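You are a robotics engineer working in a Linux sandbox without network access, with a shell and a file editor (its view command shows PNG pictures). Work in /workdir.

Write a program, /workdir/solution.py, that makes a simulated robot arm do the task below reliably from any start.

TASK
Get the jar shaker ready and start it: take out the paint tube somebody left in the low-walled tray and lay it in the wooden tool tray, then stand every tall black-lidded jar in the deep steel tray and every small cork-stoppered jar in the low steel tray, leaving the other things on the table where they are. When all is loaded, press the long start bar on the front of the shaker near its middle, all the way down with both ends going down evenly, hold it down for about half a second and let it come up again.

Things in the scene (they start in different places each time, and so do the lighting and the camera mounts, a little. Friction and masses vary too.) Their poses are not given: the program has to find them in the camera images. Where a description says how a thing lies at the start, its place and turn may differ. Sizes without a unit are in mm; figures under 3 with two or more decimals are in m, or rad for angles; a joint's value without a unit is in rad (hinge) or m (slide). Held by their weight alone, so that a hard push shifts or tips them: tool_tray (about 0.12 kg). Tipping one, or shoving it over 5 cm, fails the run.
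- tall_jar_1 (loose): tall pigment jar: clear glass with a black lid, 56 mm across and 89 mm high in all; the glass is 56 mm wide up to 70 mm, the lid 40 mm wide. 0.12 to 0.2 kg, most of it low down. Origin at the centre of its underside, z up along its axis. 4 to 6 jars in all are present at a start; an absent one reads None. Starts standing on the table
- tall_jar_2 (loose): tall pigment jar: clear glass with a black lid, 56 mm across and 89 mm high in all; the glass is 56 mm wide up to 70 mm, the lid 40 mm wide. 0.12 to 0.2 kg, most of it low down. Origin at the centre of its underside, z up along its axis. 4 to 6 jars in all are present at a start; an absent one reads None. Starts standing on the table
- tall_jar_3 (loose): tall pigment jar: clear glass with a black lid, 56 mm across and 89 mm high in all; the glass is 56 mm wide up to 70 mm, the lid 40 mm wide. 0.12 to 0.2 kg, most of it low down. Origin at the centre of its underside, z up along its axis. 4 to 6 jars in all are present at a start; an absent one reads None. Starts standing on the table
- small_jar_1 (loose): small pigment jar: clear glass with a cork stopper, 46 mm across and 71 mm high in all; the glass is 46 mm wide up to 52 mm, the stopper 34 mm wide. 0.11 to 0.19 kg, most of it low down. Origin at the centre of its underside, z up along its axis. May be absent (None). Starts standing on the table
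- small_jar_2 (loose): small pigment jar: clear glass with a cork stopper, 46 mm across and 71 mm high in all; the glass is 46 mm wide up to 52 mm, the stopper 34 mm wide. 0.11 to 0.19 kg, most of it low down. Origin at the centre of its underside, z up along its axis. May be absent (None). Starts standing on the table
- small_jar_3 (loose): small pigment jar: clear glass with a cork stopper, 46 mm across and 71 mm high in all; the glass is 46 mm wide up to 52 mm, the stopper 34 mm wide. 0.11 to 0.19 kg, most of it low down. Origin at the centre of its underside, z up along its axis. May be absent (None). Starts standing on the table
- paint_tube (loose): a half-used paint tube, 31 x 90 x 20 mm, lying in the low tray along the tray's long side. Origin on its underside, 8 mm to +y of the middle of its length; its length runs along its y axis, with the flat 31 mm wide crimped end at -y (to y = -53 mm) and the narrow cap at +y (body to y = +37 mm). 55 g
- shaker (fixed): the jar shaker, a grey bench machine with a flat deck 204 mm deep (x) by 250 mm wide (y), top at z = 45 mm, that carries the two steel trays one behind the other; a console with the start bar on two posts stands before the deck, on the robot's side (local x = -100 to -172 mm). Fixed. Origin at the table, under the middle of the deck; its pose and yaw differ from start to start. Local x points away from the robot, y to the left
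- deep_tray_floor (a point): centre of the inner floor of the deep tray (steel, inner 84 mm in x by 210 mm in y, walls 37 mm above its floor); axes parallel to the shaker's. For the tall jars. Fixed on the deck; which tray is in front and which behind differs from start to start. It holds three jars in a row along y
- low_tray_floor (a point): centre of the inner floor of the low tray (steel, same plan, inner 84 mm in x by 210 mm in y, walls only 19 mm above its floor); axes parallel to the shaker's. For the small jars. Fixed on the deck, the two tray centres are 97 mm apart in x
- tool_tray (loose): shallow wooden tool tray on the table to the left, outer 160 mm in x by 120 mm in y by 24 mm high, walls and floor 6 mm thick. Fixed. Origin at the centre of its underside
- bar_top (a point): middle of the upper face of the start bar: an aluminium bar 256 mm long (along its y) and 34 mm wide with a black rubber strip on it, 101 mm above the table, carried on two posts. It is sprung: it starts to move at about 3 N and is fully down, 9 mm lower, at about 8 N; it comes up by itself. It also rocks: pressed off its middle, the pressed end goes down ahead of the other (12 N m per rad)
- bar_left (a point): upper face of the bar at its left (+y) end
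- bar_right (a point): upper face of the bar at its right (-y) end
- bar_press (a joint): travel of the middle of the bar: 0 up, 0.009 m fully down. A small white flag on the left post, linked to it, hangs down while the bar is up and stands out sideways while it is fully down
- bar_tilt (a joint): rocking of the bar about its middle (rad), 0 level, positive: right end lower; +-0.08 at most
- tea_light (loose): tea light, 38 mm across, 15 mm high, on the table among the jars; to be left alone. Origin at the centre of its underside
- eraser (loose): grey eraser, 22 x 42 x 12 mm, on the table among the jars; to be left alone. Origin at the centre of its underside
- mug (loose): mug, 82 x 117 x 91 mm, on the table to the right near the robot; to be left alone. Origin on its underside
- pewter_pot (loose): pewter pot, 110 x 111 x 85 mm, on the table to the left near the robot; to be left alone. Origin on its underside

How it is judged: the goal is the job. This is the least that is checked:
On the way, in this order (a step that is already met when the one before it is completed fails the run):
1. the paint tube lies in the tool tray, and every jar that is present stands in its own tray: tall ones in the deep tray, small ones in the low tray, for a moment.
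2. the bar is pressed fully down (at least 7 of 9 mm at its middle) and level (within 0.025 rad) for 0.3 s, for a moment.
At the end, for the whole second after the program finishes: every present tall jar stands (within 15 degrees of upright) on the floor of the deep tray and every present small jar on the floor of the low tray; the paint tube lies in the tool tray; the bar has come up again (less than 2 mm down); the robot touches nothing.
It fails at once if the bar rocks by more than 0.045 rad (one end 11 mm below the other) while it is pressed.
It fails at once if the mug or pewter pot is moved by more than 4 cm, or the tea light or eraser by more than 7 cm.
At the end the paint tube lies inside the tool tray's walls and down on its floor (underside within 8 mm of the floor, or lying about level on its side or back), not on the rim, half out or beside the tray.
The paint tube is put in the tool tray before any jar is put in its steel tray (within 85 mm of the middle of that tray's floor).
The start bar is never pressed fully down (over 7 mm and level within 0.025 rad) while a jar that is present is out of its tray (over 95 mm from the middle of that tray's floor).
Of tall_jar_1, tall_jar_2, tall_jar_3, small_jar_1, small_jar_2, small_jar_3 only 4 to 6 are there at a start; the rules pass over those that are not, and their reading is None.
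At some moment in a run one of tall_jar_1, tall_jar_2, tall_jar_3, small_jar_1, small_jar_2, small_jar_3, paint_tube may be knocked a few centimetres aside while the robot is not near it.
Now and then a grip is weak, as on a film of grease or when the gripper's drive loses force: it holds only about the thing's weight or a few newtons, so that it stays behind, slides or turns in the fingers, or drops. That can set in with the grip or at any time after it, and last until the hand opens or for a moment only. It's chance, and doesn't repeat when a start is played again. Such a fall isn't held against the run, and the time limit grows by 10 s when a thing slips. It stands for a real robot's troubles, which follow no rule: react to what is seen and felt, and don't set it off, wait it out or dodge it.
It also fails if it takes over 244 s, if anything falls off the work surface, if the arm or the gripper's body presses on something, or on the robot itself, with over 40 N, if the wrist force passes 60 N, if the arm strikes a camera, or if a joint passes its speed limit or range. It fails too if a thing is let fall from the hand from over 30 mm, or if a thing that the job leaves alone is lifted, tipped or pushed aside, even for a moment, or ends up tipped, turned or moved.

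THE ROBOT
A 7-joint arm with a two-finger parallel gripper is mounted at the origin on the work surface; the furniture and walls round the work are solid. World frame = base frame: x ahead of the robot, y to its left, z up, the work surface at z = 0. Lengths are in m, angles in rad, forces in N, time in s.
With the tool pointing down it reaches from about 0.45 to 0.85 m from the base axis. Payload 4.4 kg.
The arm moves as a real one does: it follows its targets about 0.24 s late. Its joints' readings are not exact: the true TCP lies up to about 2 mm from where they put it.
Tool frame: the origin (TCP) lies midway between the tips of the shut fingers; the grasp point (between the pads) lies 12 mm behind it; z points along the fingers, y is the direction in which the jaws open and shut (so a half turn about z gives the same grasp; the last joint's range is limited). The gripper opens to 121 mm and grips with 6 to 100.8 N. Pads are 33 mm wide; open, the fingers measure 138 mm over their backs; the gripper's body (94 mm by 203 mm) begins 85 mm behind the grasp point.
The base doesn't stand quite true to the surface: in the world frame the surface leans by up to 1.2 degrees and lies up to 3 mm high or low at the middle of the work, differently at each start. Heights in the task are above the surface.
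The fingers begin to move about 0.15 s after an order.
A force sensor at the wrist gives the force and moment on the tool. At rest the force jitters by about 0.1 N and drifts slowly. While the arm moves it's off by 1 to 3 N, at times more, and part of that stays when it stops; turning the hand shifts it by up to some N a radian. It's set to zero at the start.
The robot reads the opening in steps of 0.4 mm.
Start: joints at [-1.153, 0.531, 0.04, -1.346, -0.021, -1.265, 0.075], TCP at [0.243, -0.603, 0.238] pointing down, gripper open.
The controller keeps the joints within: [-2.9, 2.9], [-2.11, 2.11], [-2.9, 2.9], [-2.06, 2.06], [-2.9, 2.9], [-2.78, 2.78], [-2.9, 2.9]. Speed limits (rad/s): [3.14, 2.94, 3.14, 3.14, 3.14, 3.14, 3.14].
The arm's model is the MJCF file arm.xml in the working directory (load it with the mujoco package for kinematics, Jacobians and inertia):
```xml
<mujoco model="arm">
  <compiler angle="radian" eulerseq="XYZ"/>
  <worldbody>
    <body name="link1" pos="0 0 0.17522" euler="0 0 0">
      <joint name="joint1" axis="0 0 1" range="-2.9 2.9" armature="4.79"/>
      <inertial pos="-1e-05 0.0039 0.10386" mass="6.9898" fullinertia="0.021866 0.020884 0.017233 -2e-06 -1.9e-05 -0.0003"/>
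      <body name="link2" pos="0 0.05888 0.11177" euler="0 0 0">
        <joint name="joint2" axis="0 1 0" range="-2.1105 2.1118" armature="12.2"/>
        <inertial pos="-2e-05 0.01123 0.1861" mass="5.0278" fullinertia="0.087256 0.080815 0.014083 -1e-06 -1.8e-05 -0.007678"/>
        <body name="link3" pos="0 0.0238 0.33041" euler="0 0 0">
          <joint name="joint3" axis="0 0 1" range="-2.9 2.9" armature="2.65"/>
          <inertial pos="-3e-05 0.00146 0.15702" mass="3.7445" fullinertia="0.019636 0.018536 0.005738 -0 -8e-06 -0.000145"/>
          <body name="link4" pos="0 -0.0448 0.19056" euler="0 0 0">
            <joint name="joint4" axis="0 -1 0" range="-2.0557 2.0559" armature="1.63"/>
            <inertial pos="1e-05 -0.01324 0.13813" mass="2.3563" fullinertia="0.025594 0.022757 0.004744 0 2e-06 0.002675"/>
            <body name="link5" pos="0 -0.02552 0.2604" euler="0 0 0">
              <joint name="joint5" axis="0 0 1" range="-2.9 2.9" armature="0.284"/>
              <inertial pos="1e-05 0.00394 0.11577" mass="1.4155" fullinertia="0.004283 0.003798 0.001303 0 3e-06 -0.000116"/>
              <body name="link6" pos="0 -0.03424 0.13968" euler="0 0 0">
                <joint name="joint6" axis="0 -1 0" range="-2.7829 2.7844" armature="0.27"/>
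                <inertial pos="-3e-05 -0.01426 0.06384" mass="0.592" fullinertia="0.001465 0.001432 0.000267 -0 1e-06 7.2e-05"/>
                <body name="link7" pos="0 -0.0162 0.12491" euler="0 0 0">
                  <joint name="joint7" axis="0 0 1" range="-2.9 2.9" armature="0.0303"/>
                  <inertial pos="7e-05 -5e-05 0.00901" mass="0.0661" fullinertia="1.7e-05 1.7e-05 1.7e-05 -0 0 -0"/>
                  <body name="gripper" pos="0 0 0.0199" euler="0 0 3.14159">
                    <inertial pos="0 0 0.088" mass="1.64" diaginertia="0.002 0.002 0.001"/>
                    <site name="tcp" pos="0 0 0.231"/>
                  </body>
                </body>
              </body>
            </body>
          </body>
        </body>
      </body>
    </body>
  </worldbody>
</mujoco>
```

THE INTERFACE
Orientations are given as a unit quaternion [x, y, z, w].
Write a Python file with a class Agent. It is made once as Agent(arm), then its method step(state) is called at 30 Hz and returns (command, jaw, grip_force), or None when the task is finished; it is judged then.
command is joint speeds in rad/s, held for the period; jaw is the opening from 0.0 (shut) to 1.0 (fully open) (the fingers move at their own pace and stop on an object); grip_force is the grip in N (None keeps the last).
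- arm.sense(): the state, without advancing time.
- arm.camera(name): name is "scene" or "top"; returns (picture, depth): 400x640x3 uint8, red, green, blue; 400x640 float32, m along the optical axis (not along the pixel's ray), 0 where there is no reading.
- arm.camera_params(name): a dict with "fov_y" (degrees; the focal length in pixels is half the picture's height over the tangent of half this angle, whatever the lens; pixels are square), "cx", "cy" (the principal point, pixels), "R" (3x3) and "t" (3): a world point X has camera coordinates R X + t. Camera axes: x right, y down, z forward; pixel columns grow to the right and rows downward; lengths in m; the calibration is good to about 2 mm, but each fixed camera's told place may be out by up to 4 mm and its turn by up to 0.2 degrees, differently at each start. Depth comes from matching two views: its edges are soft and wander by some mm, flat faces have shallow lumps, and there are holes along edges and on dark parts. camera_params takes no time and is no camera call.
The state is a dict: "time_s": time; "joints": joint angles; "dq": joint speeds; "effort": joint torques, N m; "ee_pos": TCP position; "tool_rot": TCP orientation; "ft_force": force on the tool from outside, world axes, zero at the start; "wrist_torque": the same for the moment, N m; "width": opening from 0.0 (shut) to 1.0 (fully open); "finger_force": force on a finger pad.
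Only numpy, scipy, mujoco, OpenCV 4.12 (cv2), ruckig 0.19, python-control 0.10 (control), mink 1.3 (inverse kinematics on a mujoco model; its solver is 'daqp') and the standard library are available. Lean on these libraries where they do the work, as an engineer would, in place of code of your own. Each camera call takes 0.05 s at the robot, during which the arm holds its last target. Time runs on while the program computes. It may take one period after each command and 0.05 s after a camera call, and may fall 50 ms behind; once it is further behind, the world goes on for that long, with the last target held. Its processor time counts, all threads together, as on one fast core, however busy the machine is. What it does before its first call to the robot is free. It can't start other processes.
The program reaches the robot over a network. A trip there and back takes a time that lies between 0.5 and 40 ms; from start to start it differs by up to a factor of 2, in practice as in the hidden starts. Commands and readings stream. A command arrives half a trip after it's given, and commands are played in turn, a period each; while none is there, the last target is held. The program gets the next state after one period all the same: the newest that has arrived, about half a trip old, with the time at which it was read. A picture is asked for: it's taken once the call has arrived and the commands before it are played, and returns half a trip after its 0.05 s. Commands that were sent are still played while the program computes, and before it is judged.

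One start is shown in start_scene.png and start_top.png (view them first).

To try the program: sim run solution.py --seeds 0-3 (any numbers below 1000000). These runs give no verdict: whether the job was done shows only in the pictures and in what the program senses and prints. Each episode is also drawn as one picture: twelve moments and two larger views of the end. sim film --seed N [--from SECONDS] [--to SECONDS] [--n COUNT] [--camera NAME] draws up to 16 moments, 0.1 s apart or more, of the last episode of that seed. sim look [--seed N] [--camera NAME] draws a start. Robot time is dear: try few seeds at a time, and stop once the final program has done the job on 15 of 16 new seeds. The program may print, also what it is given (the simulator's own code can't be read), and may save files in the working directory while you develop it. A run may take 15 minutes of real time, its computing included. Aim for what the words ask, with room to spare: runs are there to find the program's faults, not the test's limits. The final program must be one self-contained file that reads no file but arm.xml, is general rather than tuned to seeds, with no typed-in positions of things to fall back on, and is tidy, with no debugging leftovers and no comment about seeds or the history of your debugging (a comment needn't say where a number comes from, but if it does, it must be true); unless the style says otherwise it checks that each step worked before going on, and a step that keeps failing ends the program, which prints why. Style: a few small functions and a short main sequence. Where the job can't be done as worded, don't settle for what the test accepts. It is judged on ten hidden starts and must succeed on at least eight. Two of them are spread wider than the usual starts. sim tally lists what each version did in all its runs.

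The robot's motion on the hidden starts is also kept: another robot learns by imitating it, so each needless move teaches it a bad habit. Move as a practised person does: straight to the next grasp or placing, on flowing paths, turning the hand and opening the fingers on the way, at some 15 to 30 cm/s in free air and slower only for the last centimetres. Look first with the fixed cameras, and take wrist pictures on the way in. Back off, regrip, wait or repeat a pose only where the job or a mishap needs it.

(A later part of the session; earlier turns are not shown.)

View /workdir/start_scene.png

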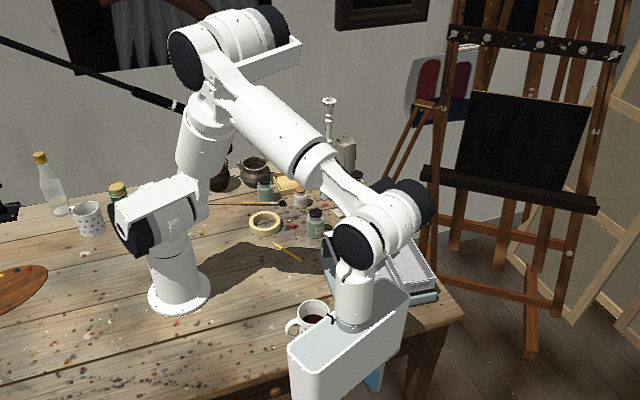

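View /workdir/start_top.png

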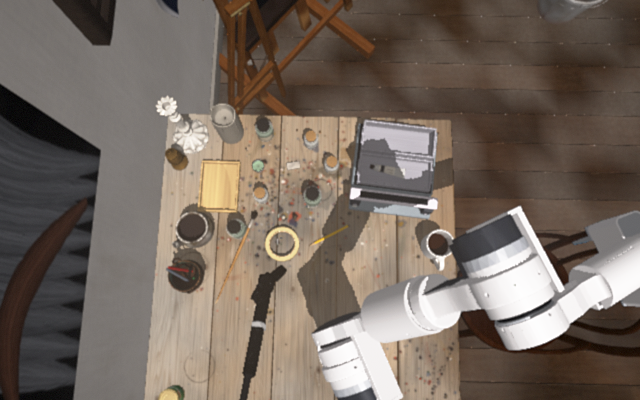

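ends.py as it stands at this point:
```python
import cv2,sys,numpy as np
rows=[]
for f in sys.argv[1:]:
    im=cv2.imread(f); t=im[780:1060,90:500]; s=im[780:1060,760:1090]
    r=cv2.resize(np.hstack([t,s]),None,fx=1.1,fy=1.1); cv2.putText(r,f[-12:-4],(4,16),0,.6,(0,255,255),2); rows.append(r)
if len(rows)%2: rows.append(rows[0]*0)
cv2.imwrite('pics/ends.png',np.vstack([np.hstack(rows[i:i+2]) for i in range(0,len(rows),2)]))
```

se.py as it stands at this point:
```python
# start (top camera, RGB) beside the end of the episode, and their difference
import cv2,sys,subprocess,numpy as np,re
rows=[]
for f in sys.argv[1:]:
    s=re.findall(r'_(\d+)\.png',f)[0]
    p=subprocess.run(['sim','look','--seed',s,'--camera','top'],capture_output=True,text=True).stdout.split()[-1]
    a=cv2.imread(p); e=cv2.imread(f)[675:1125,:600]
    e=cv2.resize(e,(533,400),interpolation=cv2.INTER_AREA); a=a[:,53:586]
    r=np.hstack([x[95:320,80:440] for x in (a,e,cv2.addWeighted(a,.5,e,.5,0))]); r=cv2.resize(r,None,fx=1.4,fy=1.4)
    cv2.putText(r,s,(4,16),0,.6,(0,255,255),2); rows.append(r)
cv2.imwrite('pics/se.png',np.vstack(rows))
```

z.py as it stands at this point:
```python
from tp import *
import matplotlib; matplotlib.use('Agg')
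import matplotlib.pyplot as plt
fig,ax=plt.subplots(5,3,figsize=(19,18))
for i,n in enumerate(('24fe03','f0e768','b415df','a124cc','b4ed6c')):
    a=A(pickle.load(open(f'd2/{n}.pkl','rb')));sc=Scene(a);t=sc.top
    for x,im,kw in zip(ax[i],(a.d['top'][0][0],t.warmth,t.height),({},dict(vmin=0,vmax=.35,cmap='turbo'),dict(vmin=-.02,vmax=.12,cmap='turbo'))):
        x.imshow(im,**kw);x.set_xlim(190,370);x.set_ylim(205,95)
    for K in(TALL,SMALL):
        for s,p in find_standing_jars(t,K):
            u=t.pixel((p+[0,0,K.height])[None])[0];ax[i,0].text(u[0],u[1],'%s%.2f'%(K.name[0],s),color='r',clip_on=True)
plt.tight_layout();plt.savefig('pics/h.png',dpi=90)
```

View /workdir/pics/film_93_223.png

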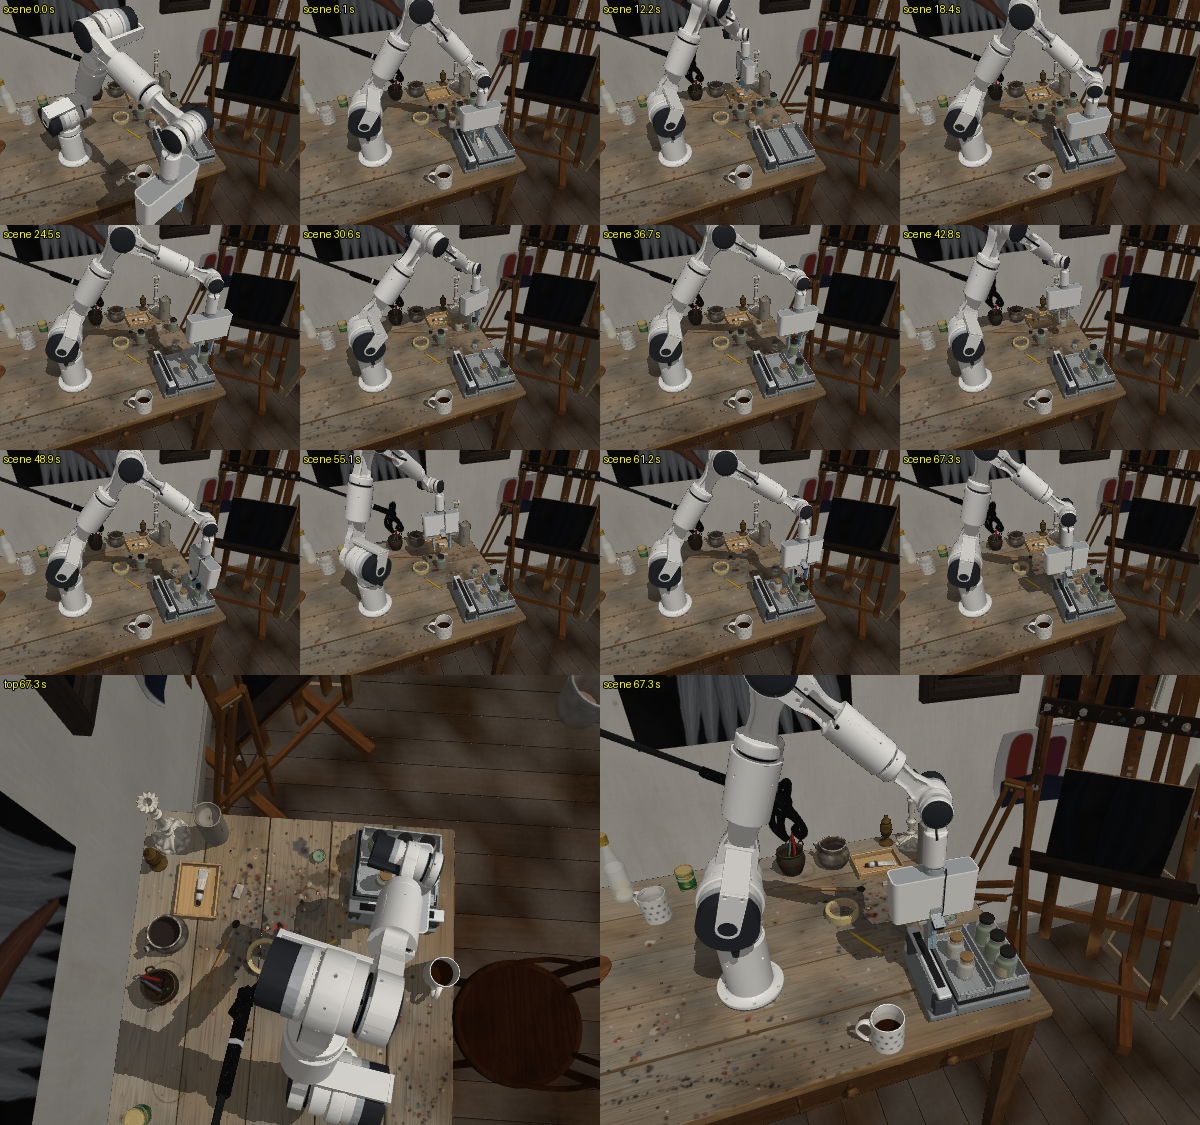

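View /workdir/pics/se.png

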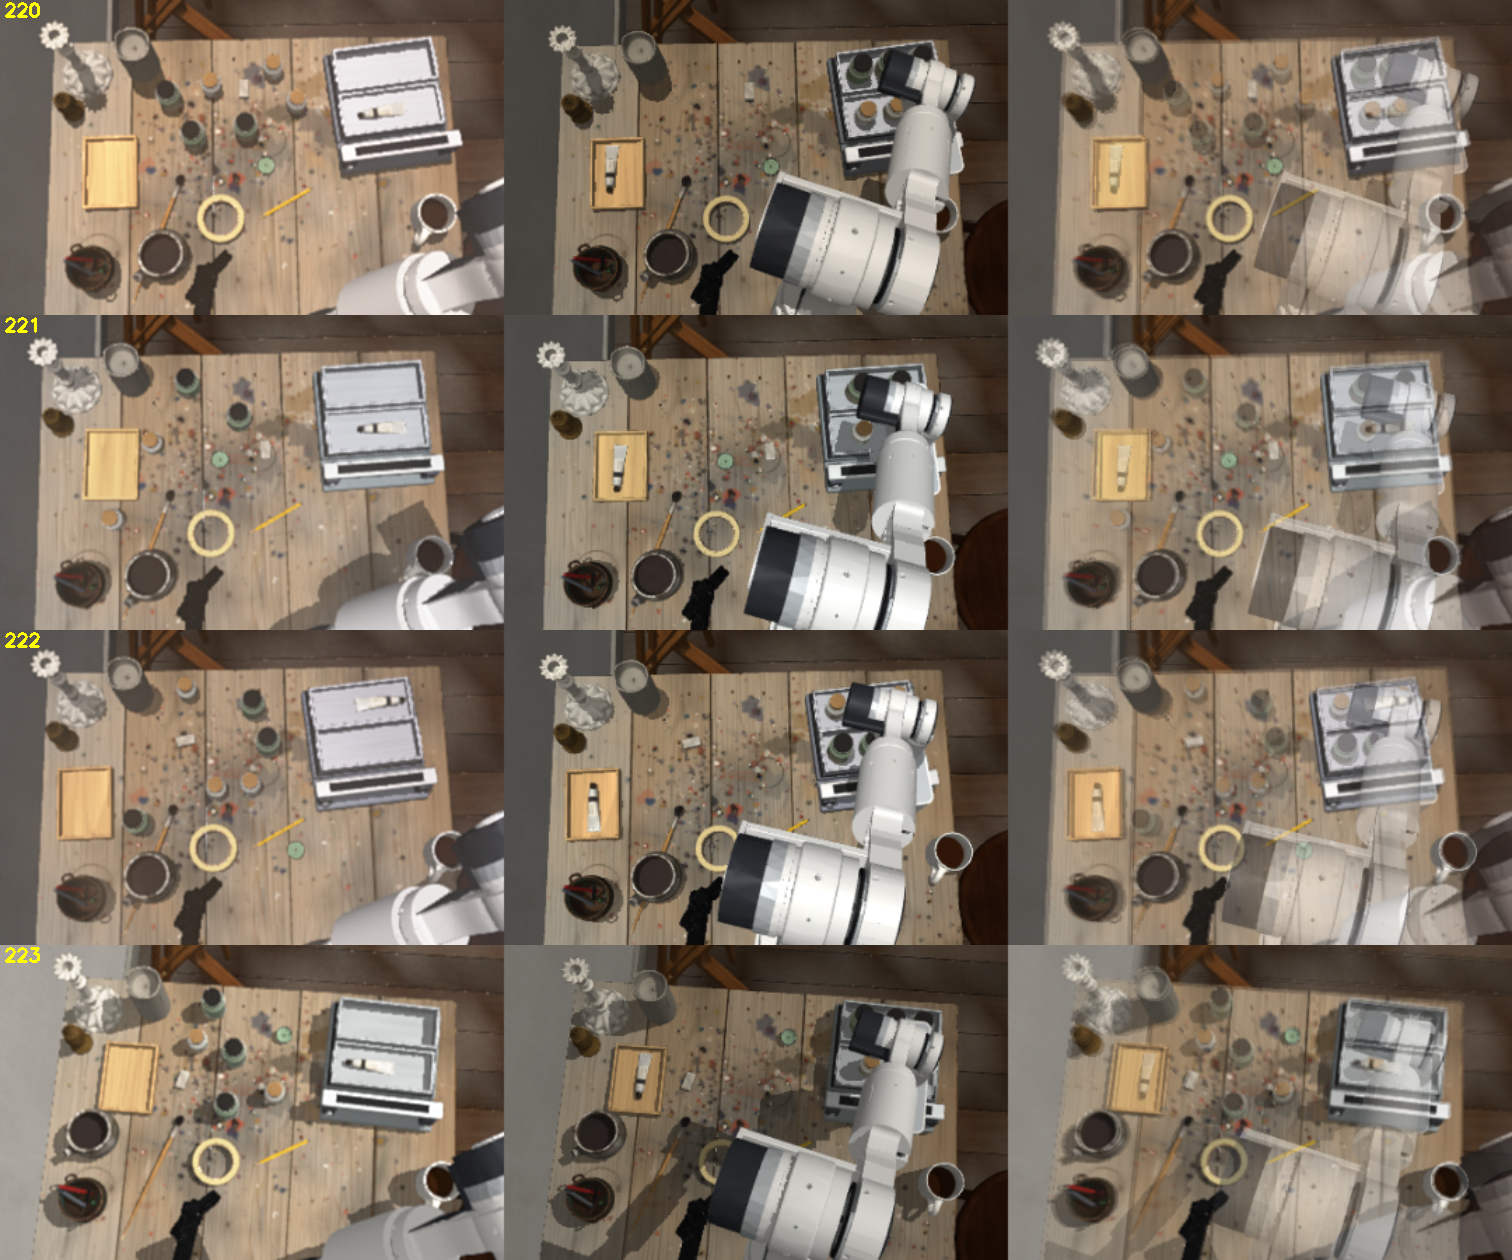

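```bash
cd /workdir && sim film --seed 223 --from 37 --to 55 --n 16 --camera scene
```

```text
picture: /workdir/pics/part_3_223.png
```

View /workdir/pics/part_3_223.png

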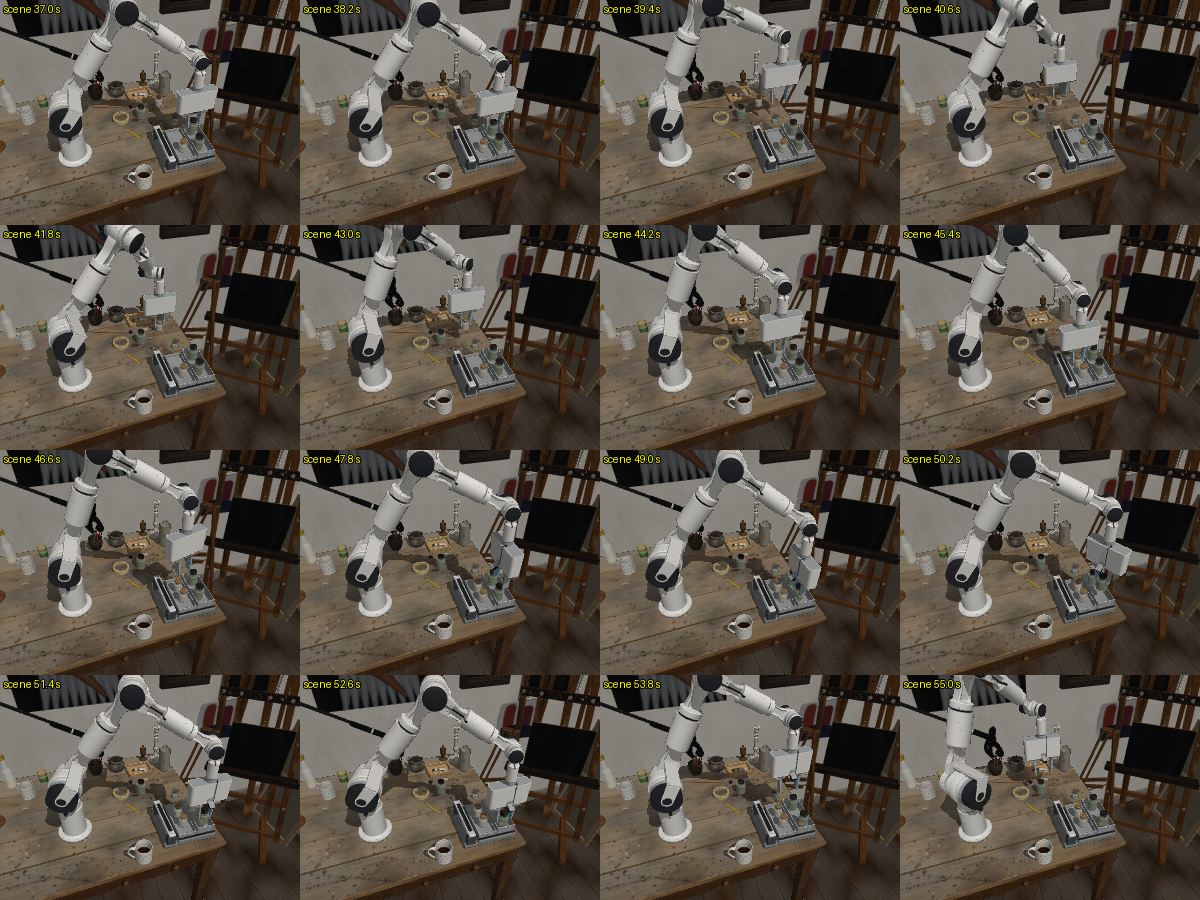

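```bash
cd /workdir && sim run solution.py --seeds 224-227 | tee /tmp/o; F=$(grep -o '/workdir/pics/film.*png' /tmp/o); python ends.py $F; python se.py $F; python -c "
import cv2,numpy as np
a=cv2.imread('pics/ends.png');b=cv2.imread('pics/se.png')[:,1008:]
h=b.shape[0]//4;b=np.hstack([b[i*h:(i+1)*h] for i in range(4)]);b=cv2.resize(b,(a.shape[1],b.shape[0]*a.shape[1]//b.shape[1]),interpolation=cv2.INTER_AREA)
cv2.imwrite('pics/ends.png',np.vstack([a,b]))"
```

View /workdir/pics/ends.png

```text
seed 224: ran (49.64 s, 0.69 s of it while the program computed)
  peaks (forces smoothed over 0.04 s; joint_speed as a share of its limit): {'wrist_N': 17.76, 'joint_speed': 0.4}
  printed:
    A small jar has moved.
    The tube is in the tool tray, 4 jars are loaded and the bar has been pressed.
seed 225: ran (60.34 s, 0.68 s of it while the program computed)
  peaks (forces smoothed over 0.04 s; joint_speed as a share of its limit): {'wrist_N': 21.78, 'joint_speed': 0.4}
  printed:
    The tall jar slipped.
    A tall jar has moved.
    The tube is in the tool tray, 5 jars are loaded and the bar has been pressed.
seed 226: ran (59.21 s, 0.68 s of it while the program computed)
  peaks (forces smoothed over 0.04 s; joint_speed as a share of its limit): {'wrist_N': 19.58, 'joint_speed': 0.45}
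  printed:
    A small jar has moved.
    A small jar has moved.
    The tube is in the tool tray, 5 jars are loaded and the bar has been pressed.
seed 227: ran (48.93 s, 0.68 s of it while the program computed)
  peaks (forces smoothed over 0.04 s; joint_speed as a share of its limit): {'wrist_N': 17.81, 'joint_speed': 0.42}
  printed:
    A small jar has moved.
    The tube is in the tool tray, 4 jars are loaded and the bar has been pressed.
seed 224 drawn, picture: /workdir/pics/film_97_224.png
seed 225 drawn, picture: /workdir/pics/film_97_225.png
seed 226 drawn, picture: /workdir/pics/film_97_226.png
seed 227 drawn, picture: /workdir/pics/film_97_227.png
4 run
```

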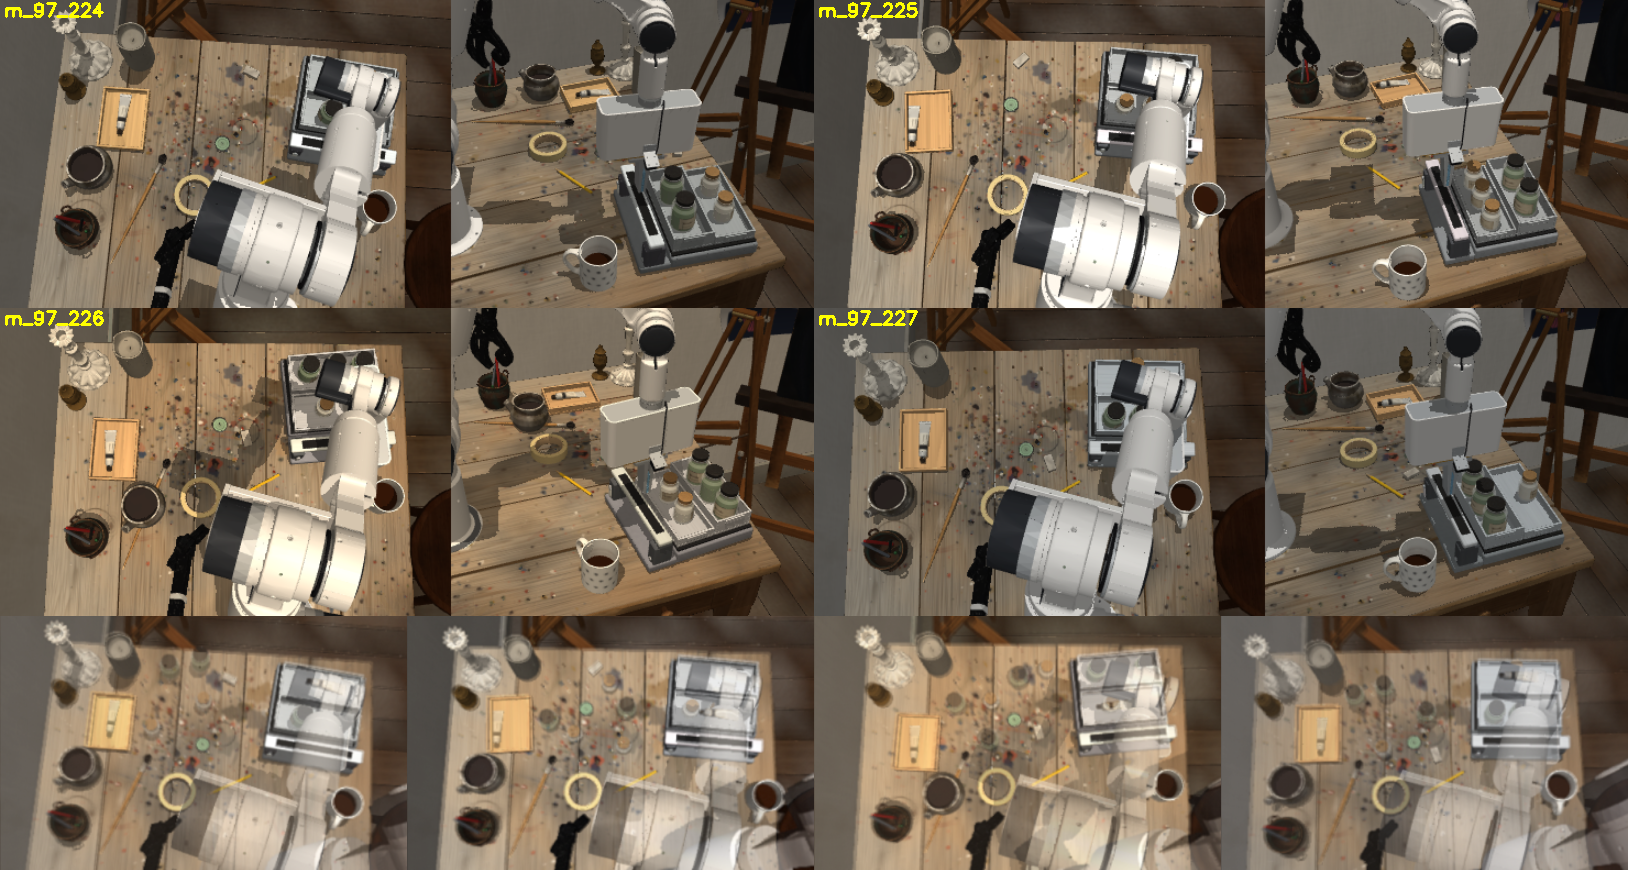

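```bash
cd /workdir && cat > go.sh <<'E'
sim run solution.py --seeds $1 | tee /tmp/o; F=$(grep -o '/workdir/pics/film.*png' /tmp/o); python ends.py $F; python se.py $F; python -c "
import cv2,numpy as np
a=cv2.imread('pics/ends.png');b=cv2.imread('pics/se.png')[:,1008:]
h=b.shape[0]//4;b=np.hstack([b[i*h:(i+1)*h] for i in range(4)]);b=cv2.resize(b,(a.shape[1],b.shape[0]*a.shape[1]//b.shape[1]),interpolation=cv2.INTER_AREA)
cv2.imwrite('pics/ends.png',np.vstack([a,b]))"
E
sh go.sh 228-231
```

View /workdir/pics/ends.png

```text
seed 228: ran (63.64 s, 0.74 s of it while the program computed)
  peaks (forces smoothed over 0.04 s; joint_speed as a share of its limit): {'wrist_N': 17.95, 'joint_speed': 0.43}
  printed:
    The tube is in the tool tray, 6 jars are loaded and the bar has been pressed.
seed 229: ran (62.95 s, 0.72 s of it while the program computed)
  peaks (forces smoothed over 0.04 s; joint_speed as a share of its limit): {'wrist_N': 21.3, 'joint_speed': 0.41}
  printed:
    A small jar has moved.
    The tube is in the tool tray, 6 jars are loaded and the bar has been pressed.
seed 230: ran (66.35 s, 0.77 s of it while the program computed)
  peaks (forces smoothed over 0.04 s; joint_speed as a share of its limit): {'wrist_N': 31.3, 'joint_speed': 0.24}
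  printed:
    The tube is in the tool tray, 6 jars are loaded and the bar has been pressed.
seed 231: ran (46.99 s, 0.72 s of it while the program computed)
  peaks (forces smoothed over 0.04 s; joint_speed as a share of its limit): {'wrist_N': 21.18, 'joint_speed': 0.26}
  printed:
    A small jar has moved.
    The tube is in the tool tray, 4 jars are loaded and the bar has been pressed.
seed 228 drawn, picture: /workdir/pics/film_101_228.png
seed 229 drawn, picture: /workdir/pics/film_101_229.png
seed 230 drawn, picture: /workdir/pics/film_101_230.png
seed 231 drawn, picture: /workdir/pics/film_101_231.png
4 run
```

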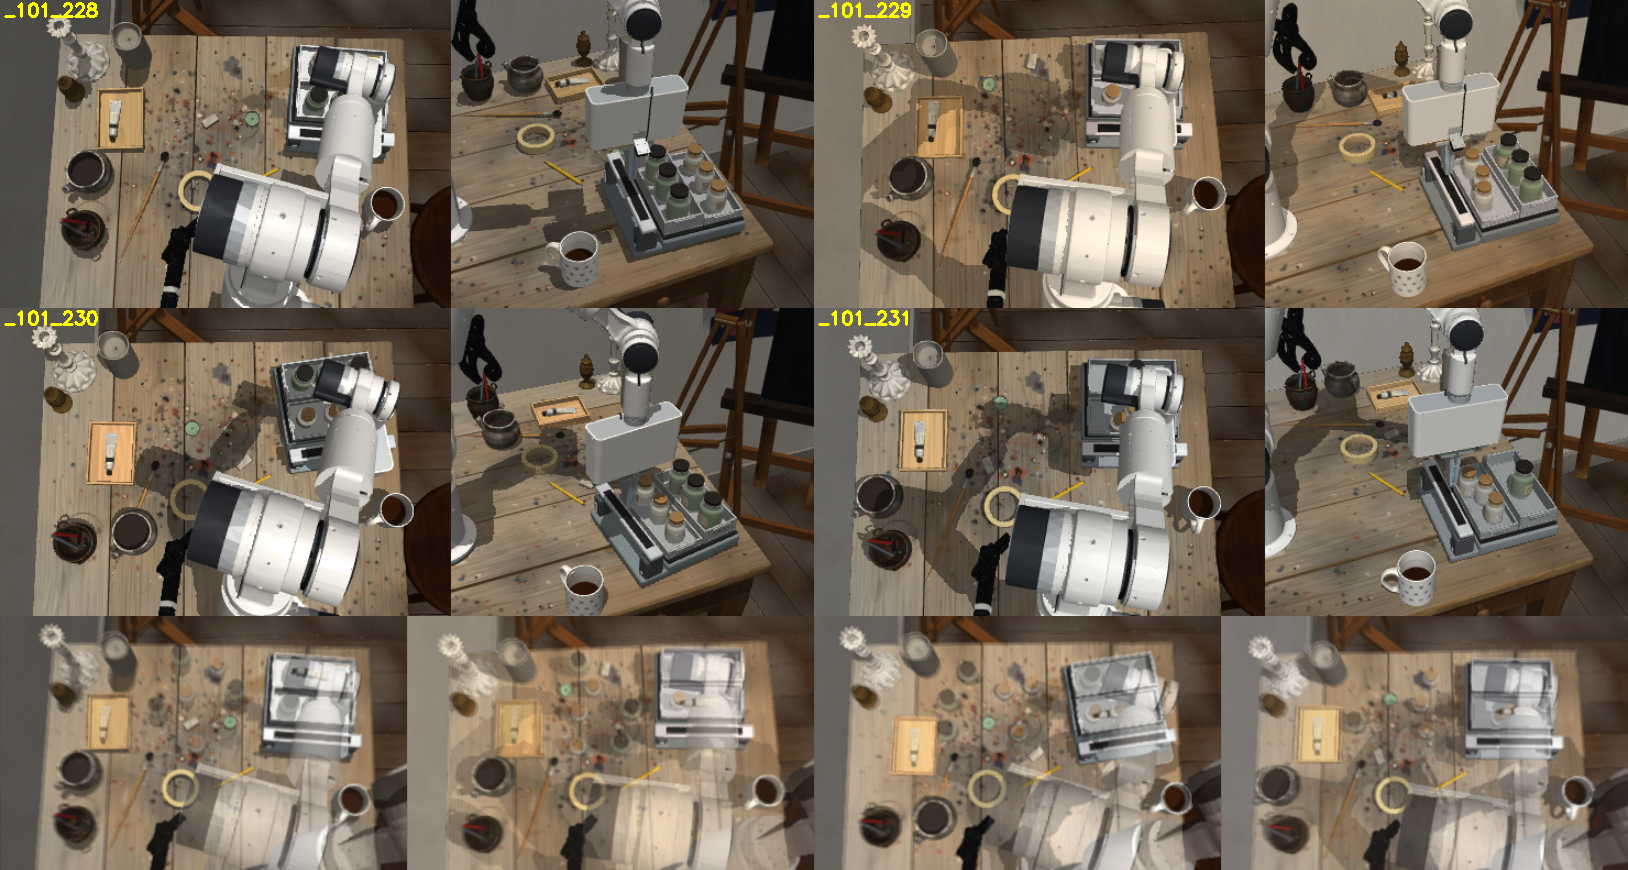

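```bash
cd /workdir && sim film --seed 230 --from 63.6 --to 66.3 --n 16 --camera scene; sh go.sh 232-235
```

View /workdir/pics/ends.png

```text
picture: /workdir/pics/part_4_230.png
seed 232: ran (49.37 s, 0.77 s of it while the program computed)
  peaks (forces smoothed over 0.04 s; joint_speed as a share of its limit): {'wrist_N': 18.09, 'joint_speed': 0.45}
  printed:
    The tube is in the tool tray, 4 jars are loaded and the bar has been pressed.
seed 233: ran (50.86 s, 0.72 s of it while the program computed)
  peaks (forces smoothed over 0.04 s; joint_speed as a share of its limit): {'wrist_N': 32.22, 'joint_speed': 0.41}
  printed:
    The tall jar slipped.
    A tall jar has moved.
    A small jar has moved.
    The tube is in the tool tray, 4 jars are loaded and the bar has been pressed.
seed 234: ran (67.62 s, 0.78 s of it while the program computed)
  peaks (forces smoothed over 0.04 s; joint_speed as a share of its limit): {'wrist_N': 29.88, 'joint_speed': 0.38}
  printed:
    A small jar has moved.
    Searching for the small jar.
    A small jar has moved.
    The tube is in the tool tray, 4 jars are loaded and the bar has been pressed.
seed 235: ran (57.06 s, 0.78 s of it while the program computed)
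  peaks (forces smoothed over 0.04 s; joint_speed as a share of its limit): {'wrist_N': 20.54, 'joint_speed': 0.42}
  printed:
    The tube is in the tool tray, 5 jars are loaded and the bar has been pressed.
seed 232 drawn, picture: /workdir/pics/film_105_232.png
seed 233 drawn, picture: /workdir/pics/film_105_233.png
seed 234 drawn, picture: /workdir/pics/film_105_234.png
seed 235 drawn, picture: /workdir/pics/film_105_235.png
4 run
```

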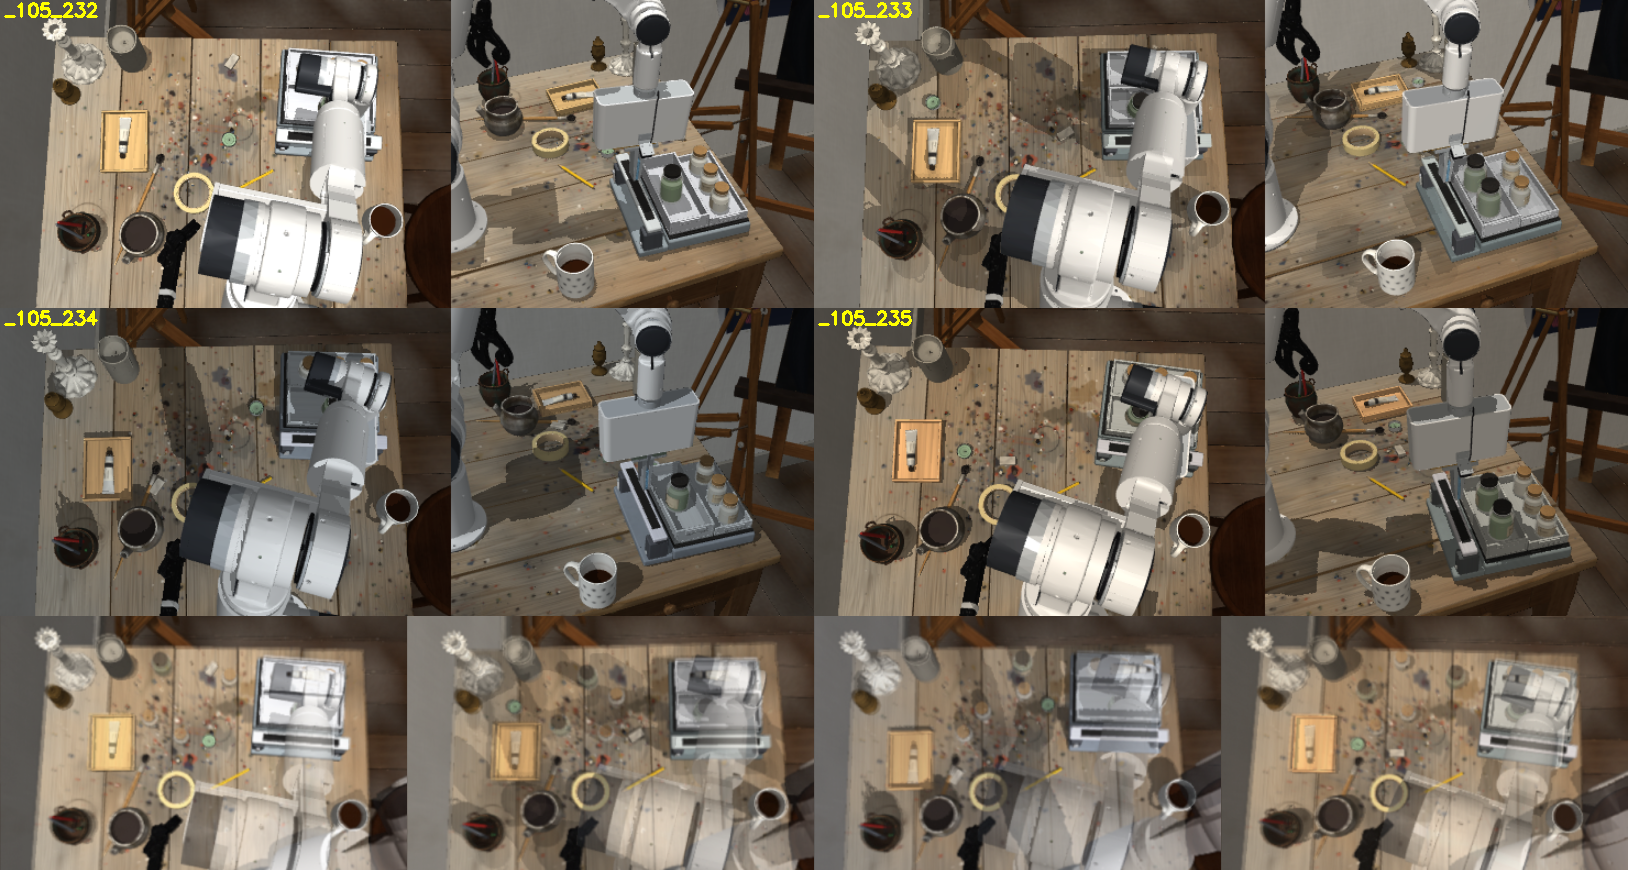

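View /workdir/pics/film_105_234.png

View /workdir/pics/part_4_230.png

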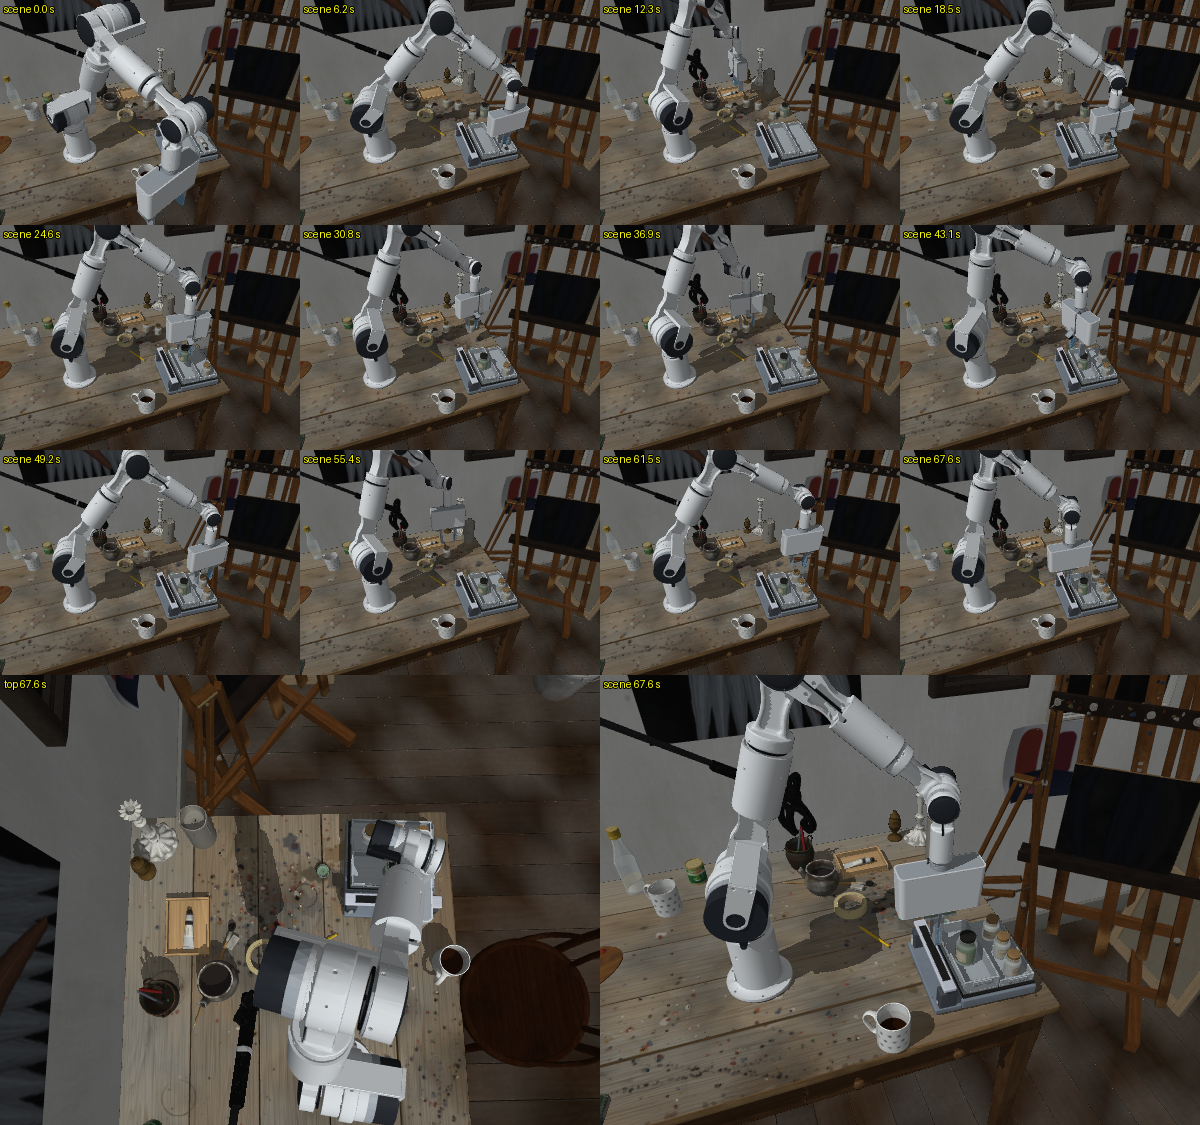

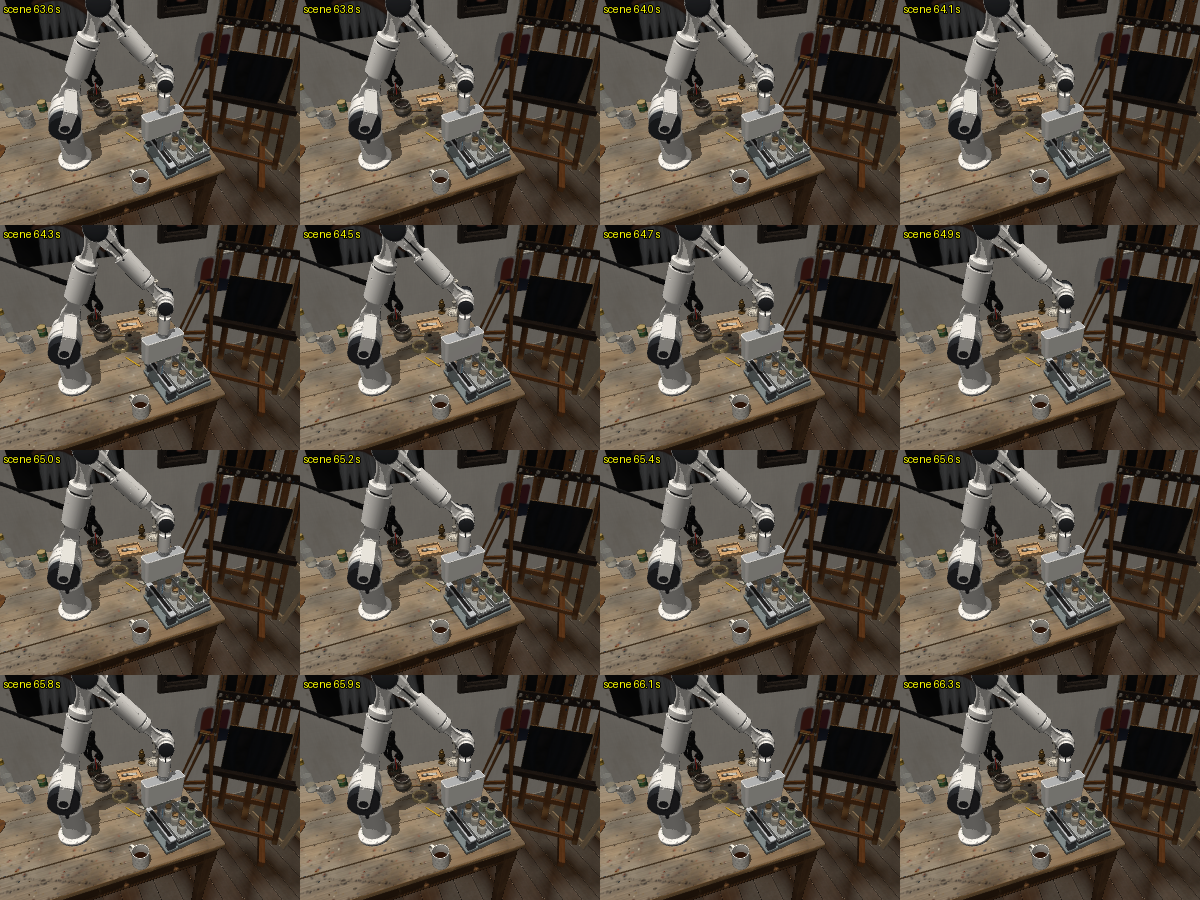

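```bash
cd /workdir && sim film --seed 234 --from 18 --to 48 --n 16 --camera top; sim tally | tail -30
```

```text
picture: /workdir/pics/part_5_234.png
versions 1-11: 29 runs
version 12, i1.py: 1 runs, on seeds 11; peak wrist force 23 N, highest fall 29 mm, largest shift of a thing to be left alone 0 mm
version 13, i2.py: 1 runs, on seeds 12; peak wrist force 24 N, highest fall 44 mm, largest shift of a thing to be left alone 0 mm
version 14, grab.py: 31 runs, on seeds 100-129,203; peak wrist force 0 N, highest fall 0 mm, largest shift of a thing to be left alone 0 mm
version 15, solution.py: 4 runs, on seeds 200-203; peak wrist force 26 N, highest fall 1 mm, largest shift of a thing to be left alone 0 mm
version 16, grab.py: 11 runs, on seeds 301,304,307,316,329,335,343,345,353-354,359; peak wrist force 0 N, highest fall 0 mm, largest shift of a thing to be left alone 0 mm
version 17, solution.py: 4 runs, on seeds 203-206; peak wrist force 23 N, highest fall 0 mm, largest shift of a thing to be left alone 0 mm
version 18, dev.py: 1 runs, on seeds 204; peak wrist force 20 N, highest fall 0 mm, largest shift of a thing to be left alone 0 mm
version 19, i3.py: 1 runs, on seeds 202; peak wrist force 25 N, highest fall 0 mm, largest shift of a thing to be left alone 0 mm
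version 20, i3.py: 1 runs, on seeds 202; peak wrist force 25 N, highest fall 1 mm, largest shift of a thing to be left alone 0 mm
version 21, solution.py: 4 runs, on seeds 210-213; peak wrist force 22 N, highest fall 0 mm, largest shift of a thing to be left alone 0 mm
version 22, dev.py: 1 runs, on seeds 210; peak wrist force 16 N, highest fall 0 mm, largest shift of a thing to be left alone 0 mm
version 23, solution.py as it stands: 16 runs, on seeds 220-235; peak wrist force 32 N, highest fall 0 mm, largest shift of a thing to be left alone 0 mm
```

View /workdir/pics/part_5_234.png

```bash
cd /workdir && python -m pyflakes solution.py; grep -n -i -E "seed|debug|open\(|pickle|import " solution.py; wc -l solution.py; mkdir -p scratch && mv *.sh *.txt *.pkl d2 d3 data runs scratch/ && for f in *.py; do [ $f = solution.py ] || mv $f scratch/; done; ls
```

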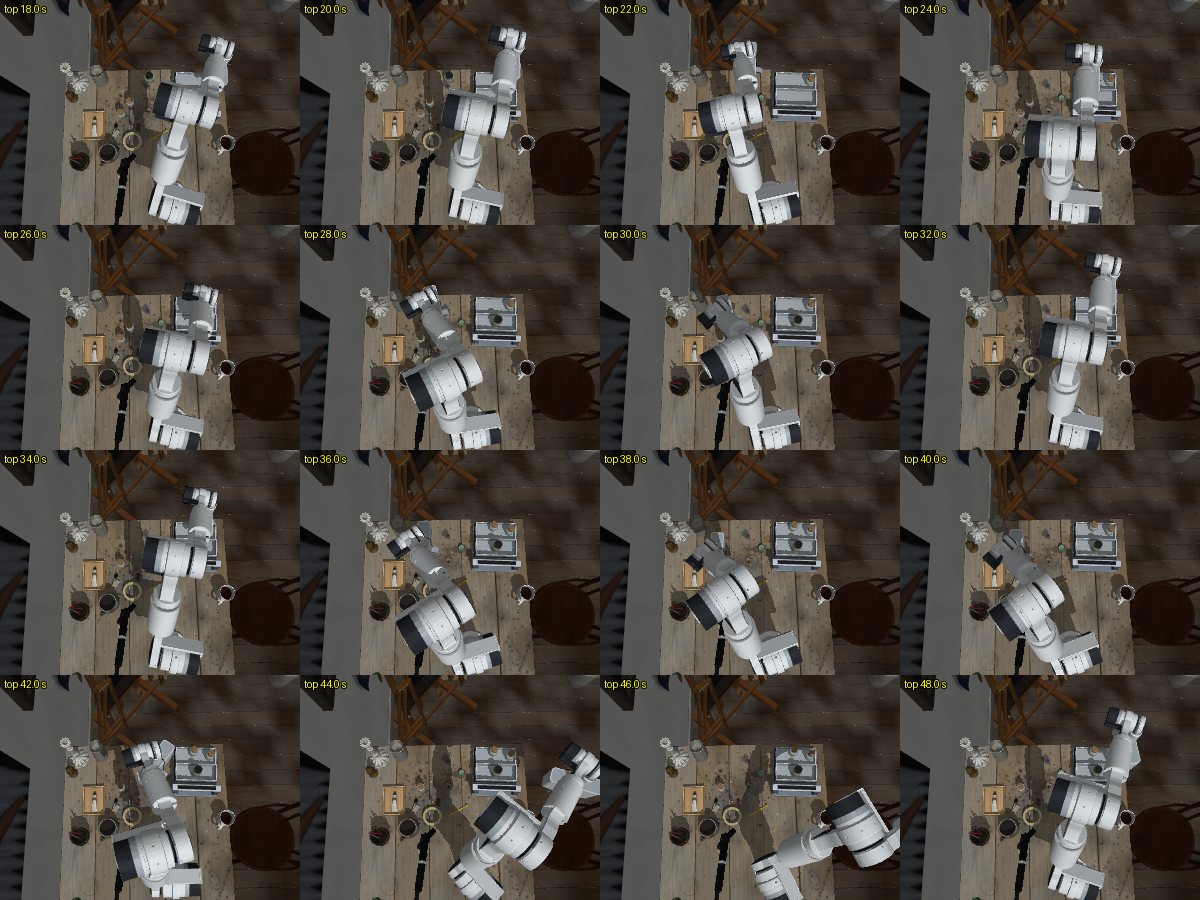

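```text
7:from collections import defaultdict
8:from dataclasses import dataclass
10:import cv2
11:import mink
12:import mujoco
13:import numpy as np
14:from scipy.optimize import linear_sum_assignment
15:from scipy.spatial import cKDTree
16:from scipy.spatial.transform import Rotation
554:    def open(self, jaw):
833:    yield from robot.open(jaw)
839:        yield from robot.open(robot.width + 0.012)
966 solution.py
arm.xml
pics
scratch
solution.py
start_scene.png
start_top.png
```

```bash
cd /workdir && cat > /tmp/z.py <<'E'
import cv2,subprocess,numpy as np
def film(*a):
    p=subprocess.run(['sim','film','--seed','234',*map(str,a)],capture_output=True,text=True).stdout.split()[-1]; return cv2.imread(p)
im=film('--from',33.5,'--to',42.5,'--n',16,'--camera','scene'); print(im.shape)
t=[im[r*225:(r+1)*225,c*300:(c+1)*300] for r in range(4) for c in range(4)]
t=[cv2.resize(np.clip(x[65:135,110:200]*1.7,0,255).astype('u1'),None,fx=4.2,fy=4.2,interpolation=cv2.INTER_CUBIC) for x in t]
for i,x in enumerate(t): cv2.putText(x,'%.1f'%(33.5+.6*i),(4,18),0,.6,(0,255,255),2)
cv2.imwrite('pics/z.png',np.vstack([np.hstack(t[r*4:r*4+4]) for r in range(4)]))
E
python /tmp/z.py
```

View /workdir/pics/z.png

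```text
(900, 1200, 3)
```

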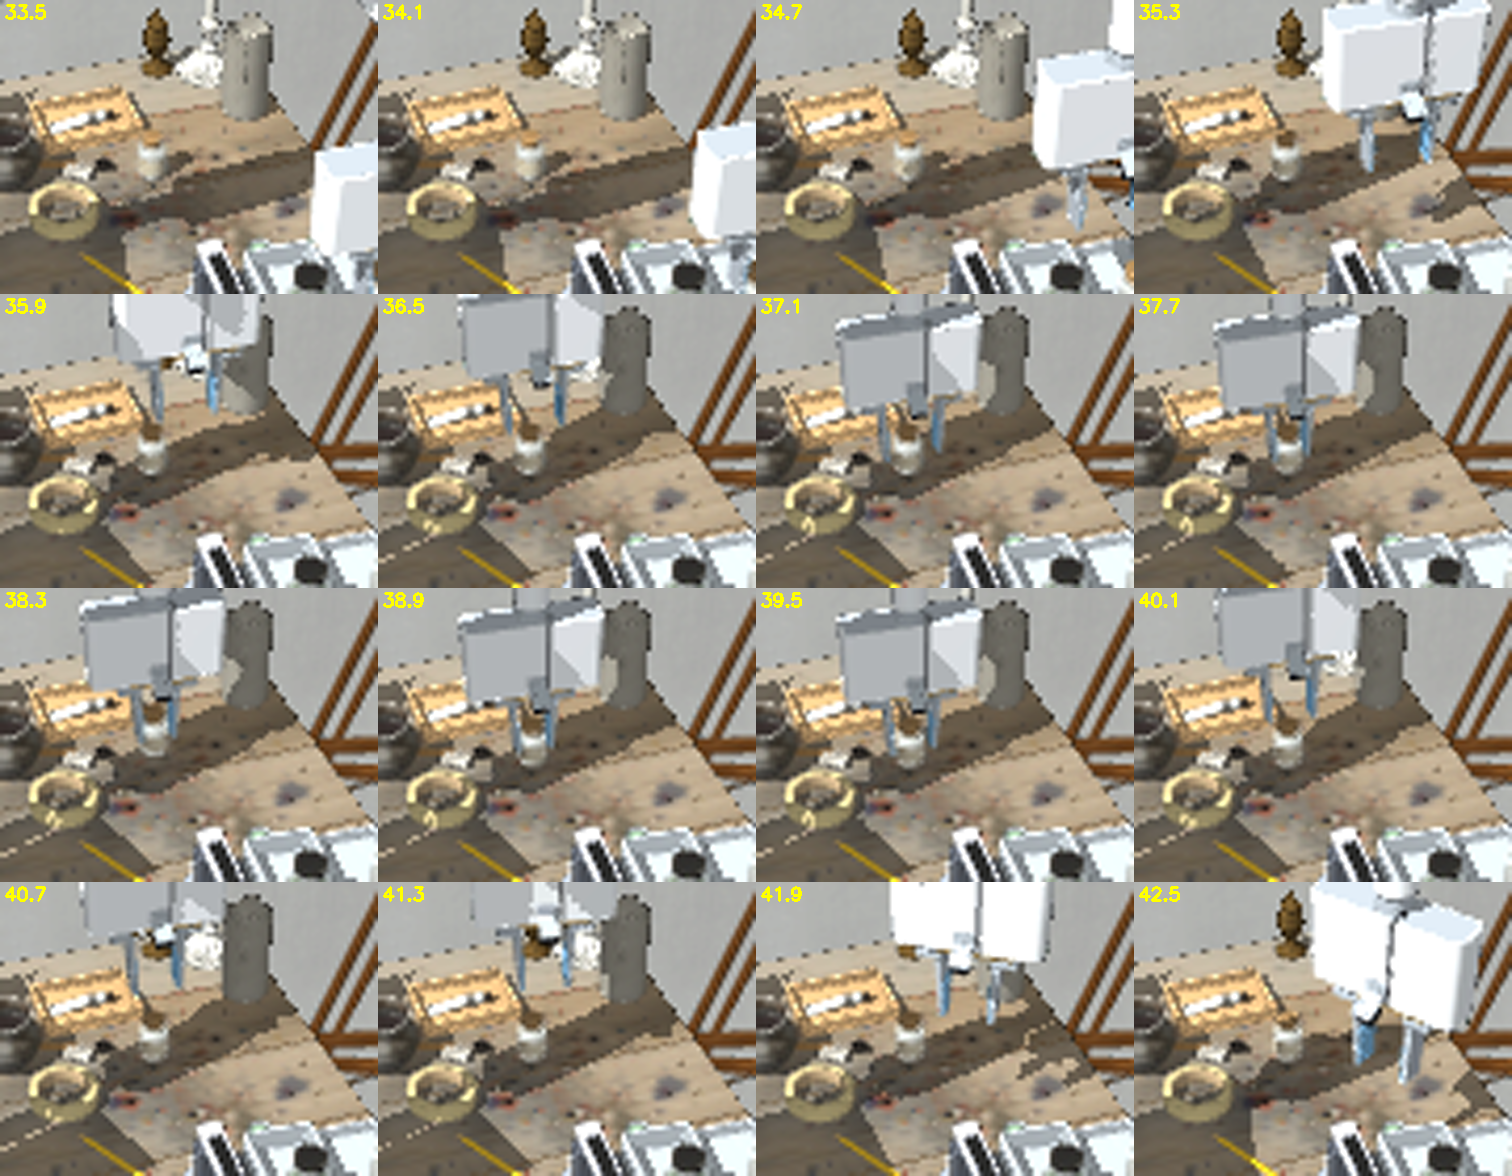

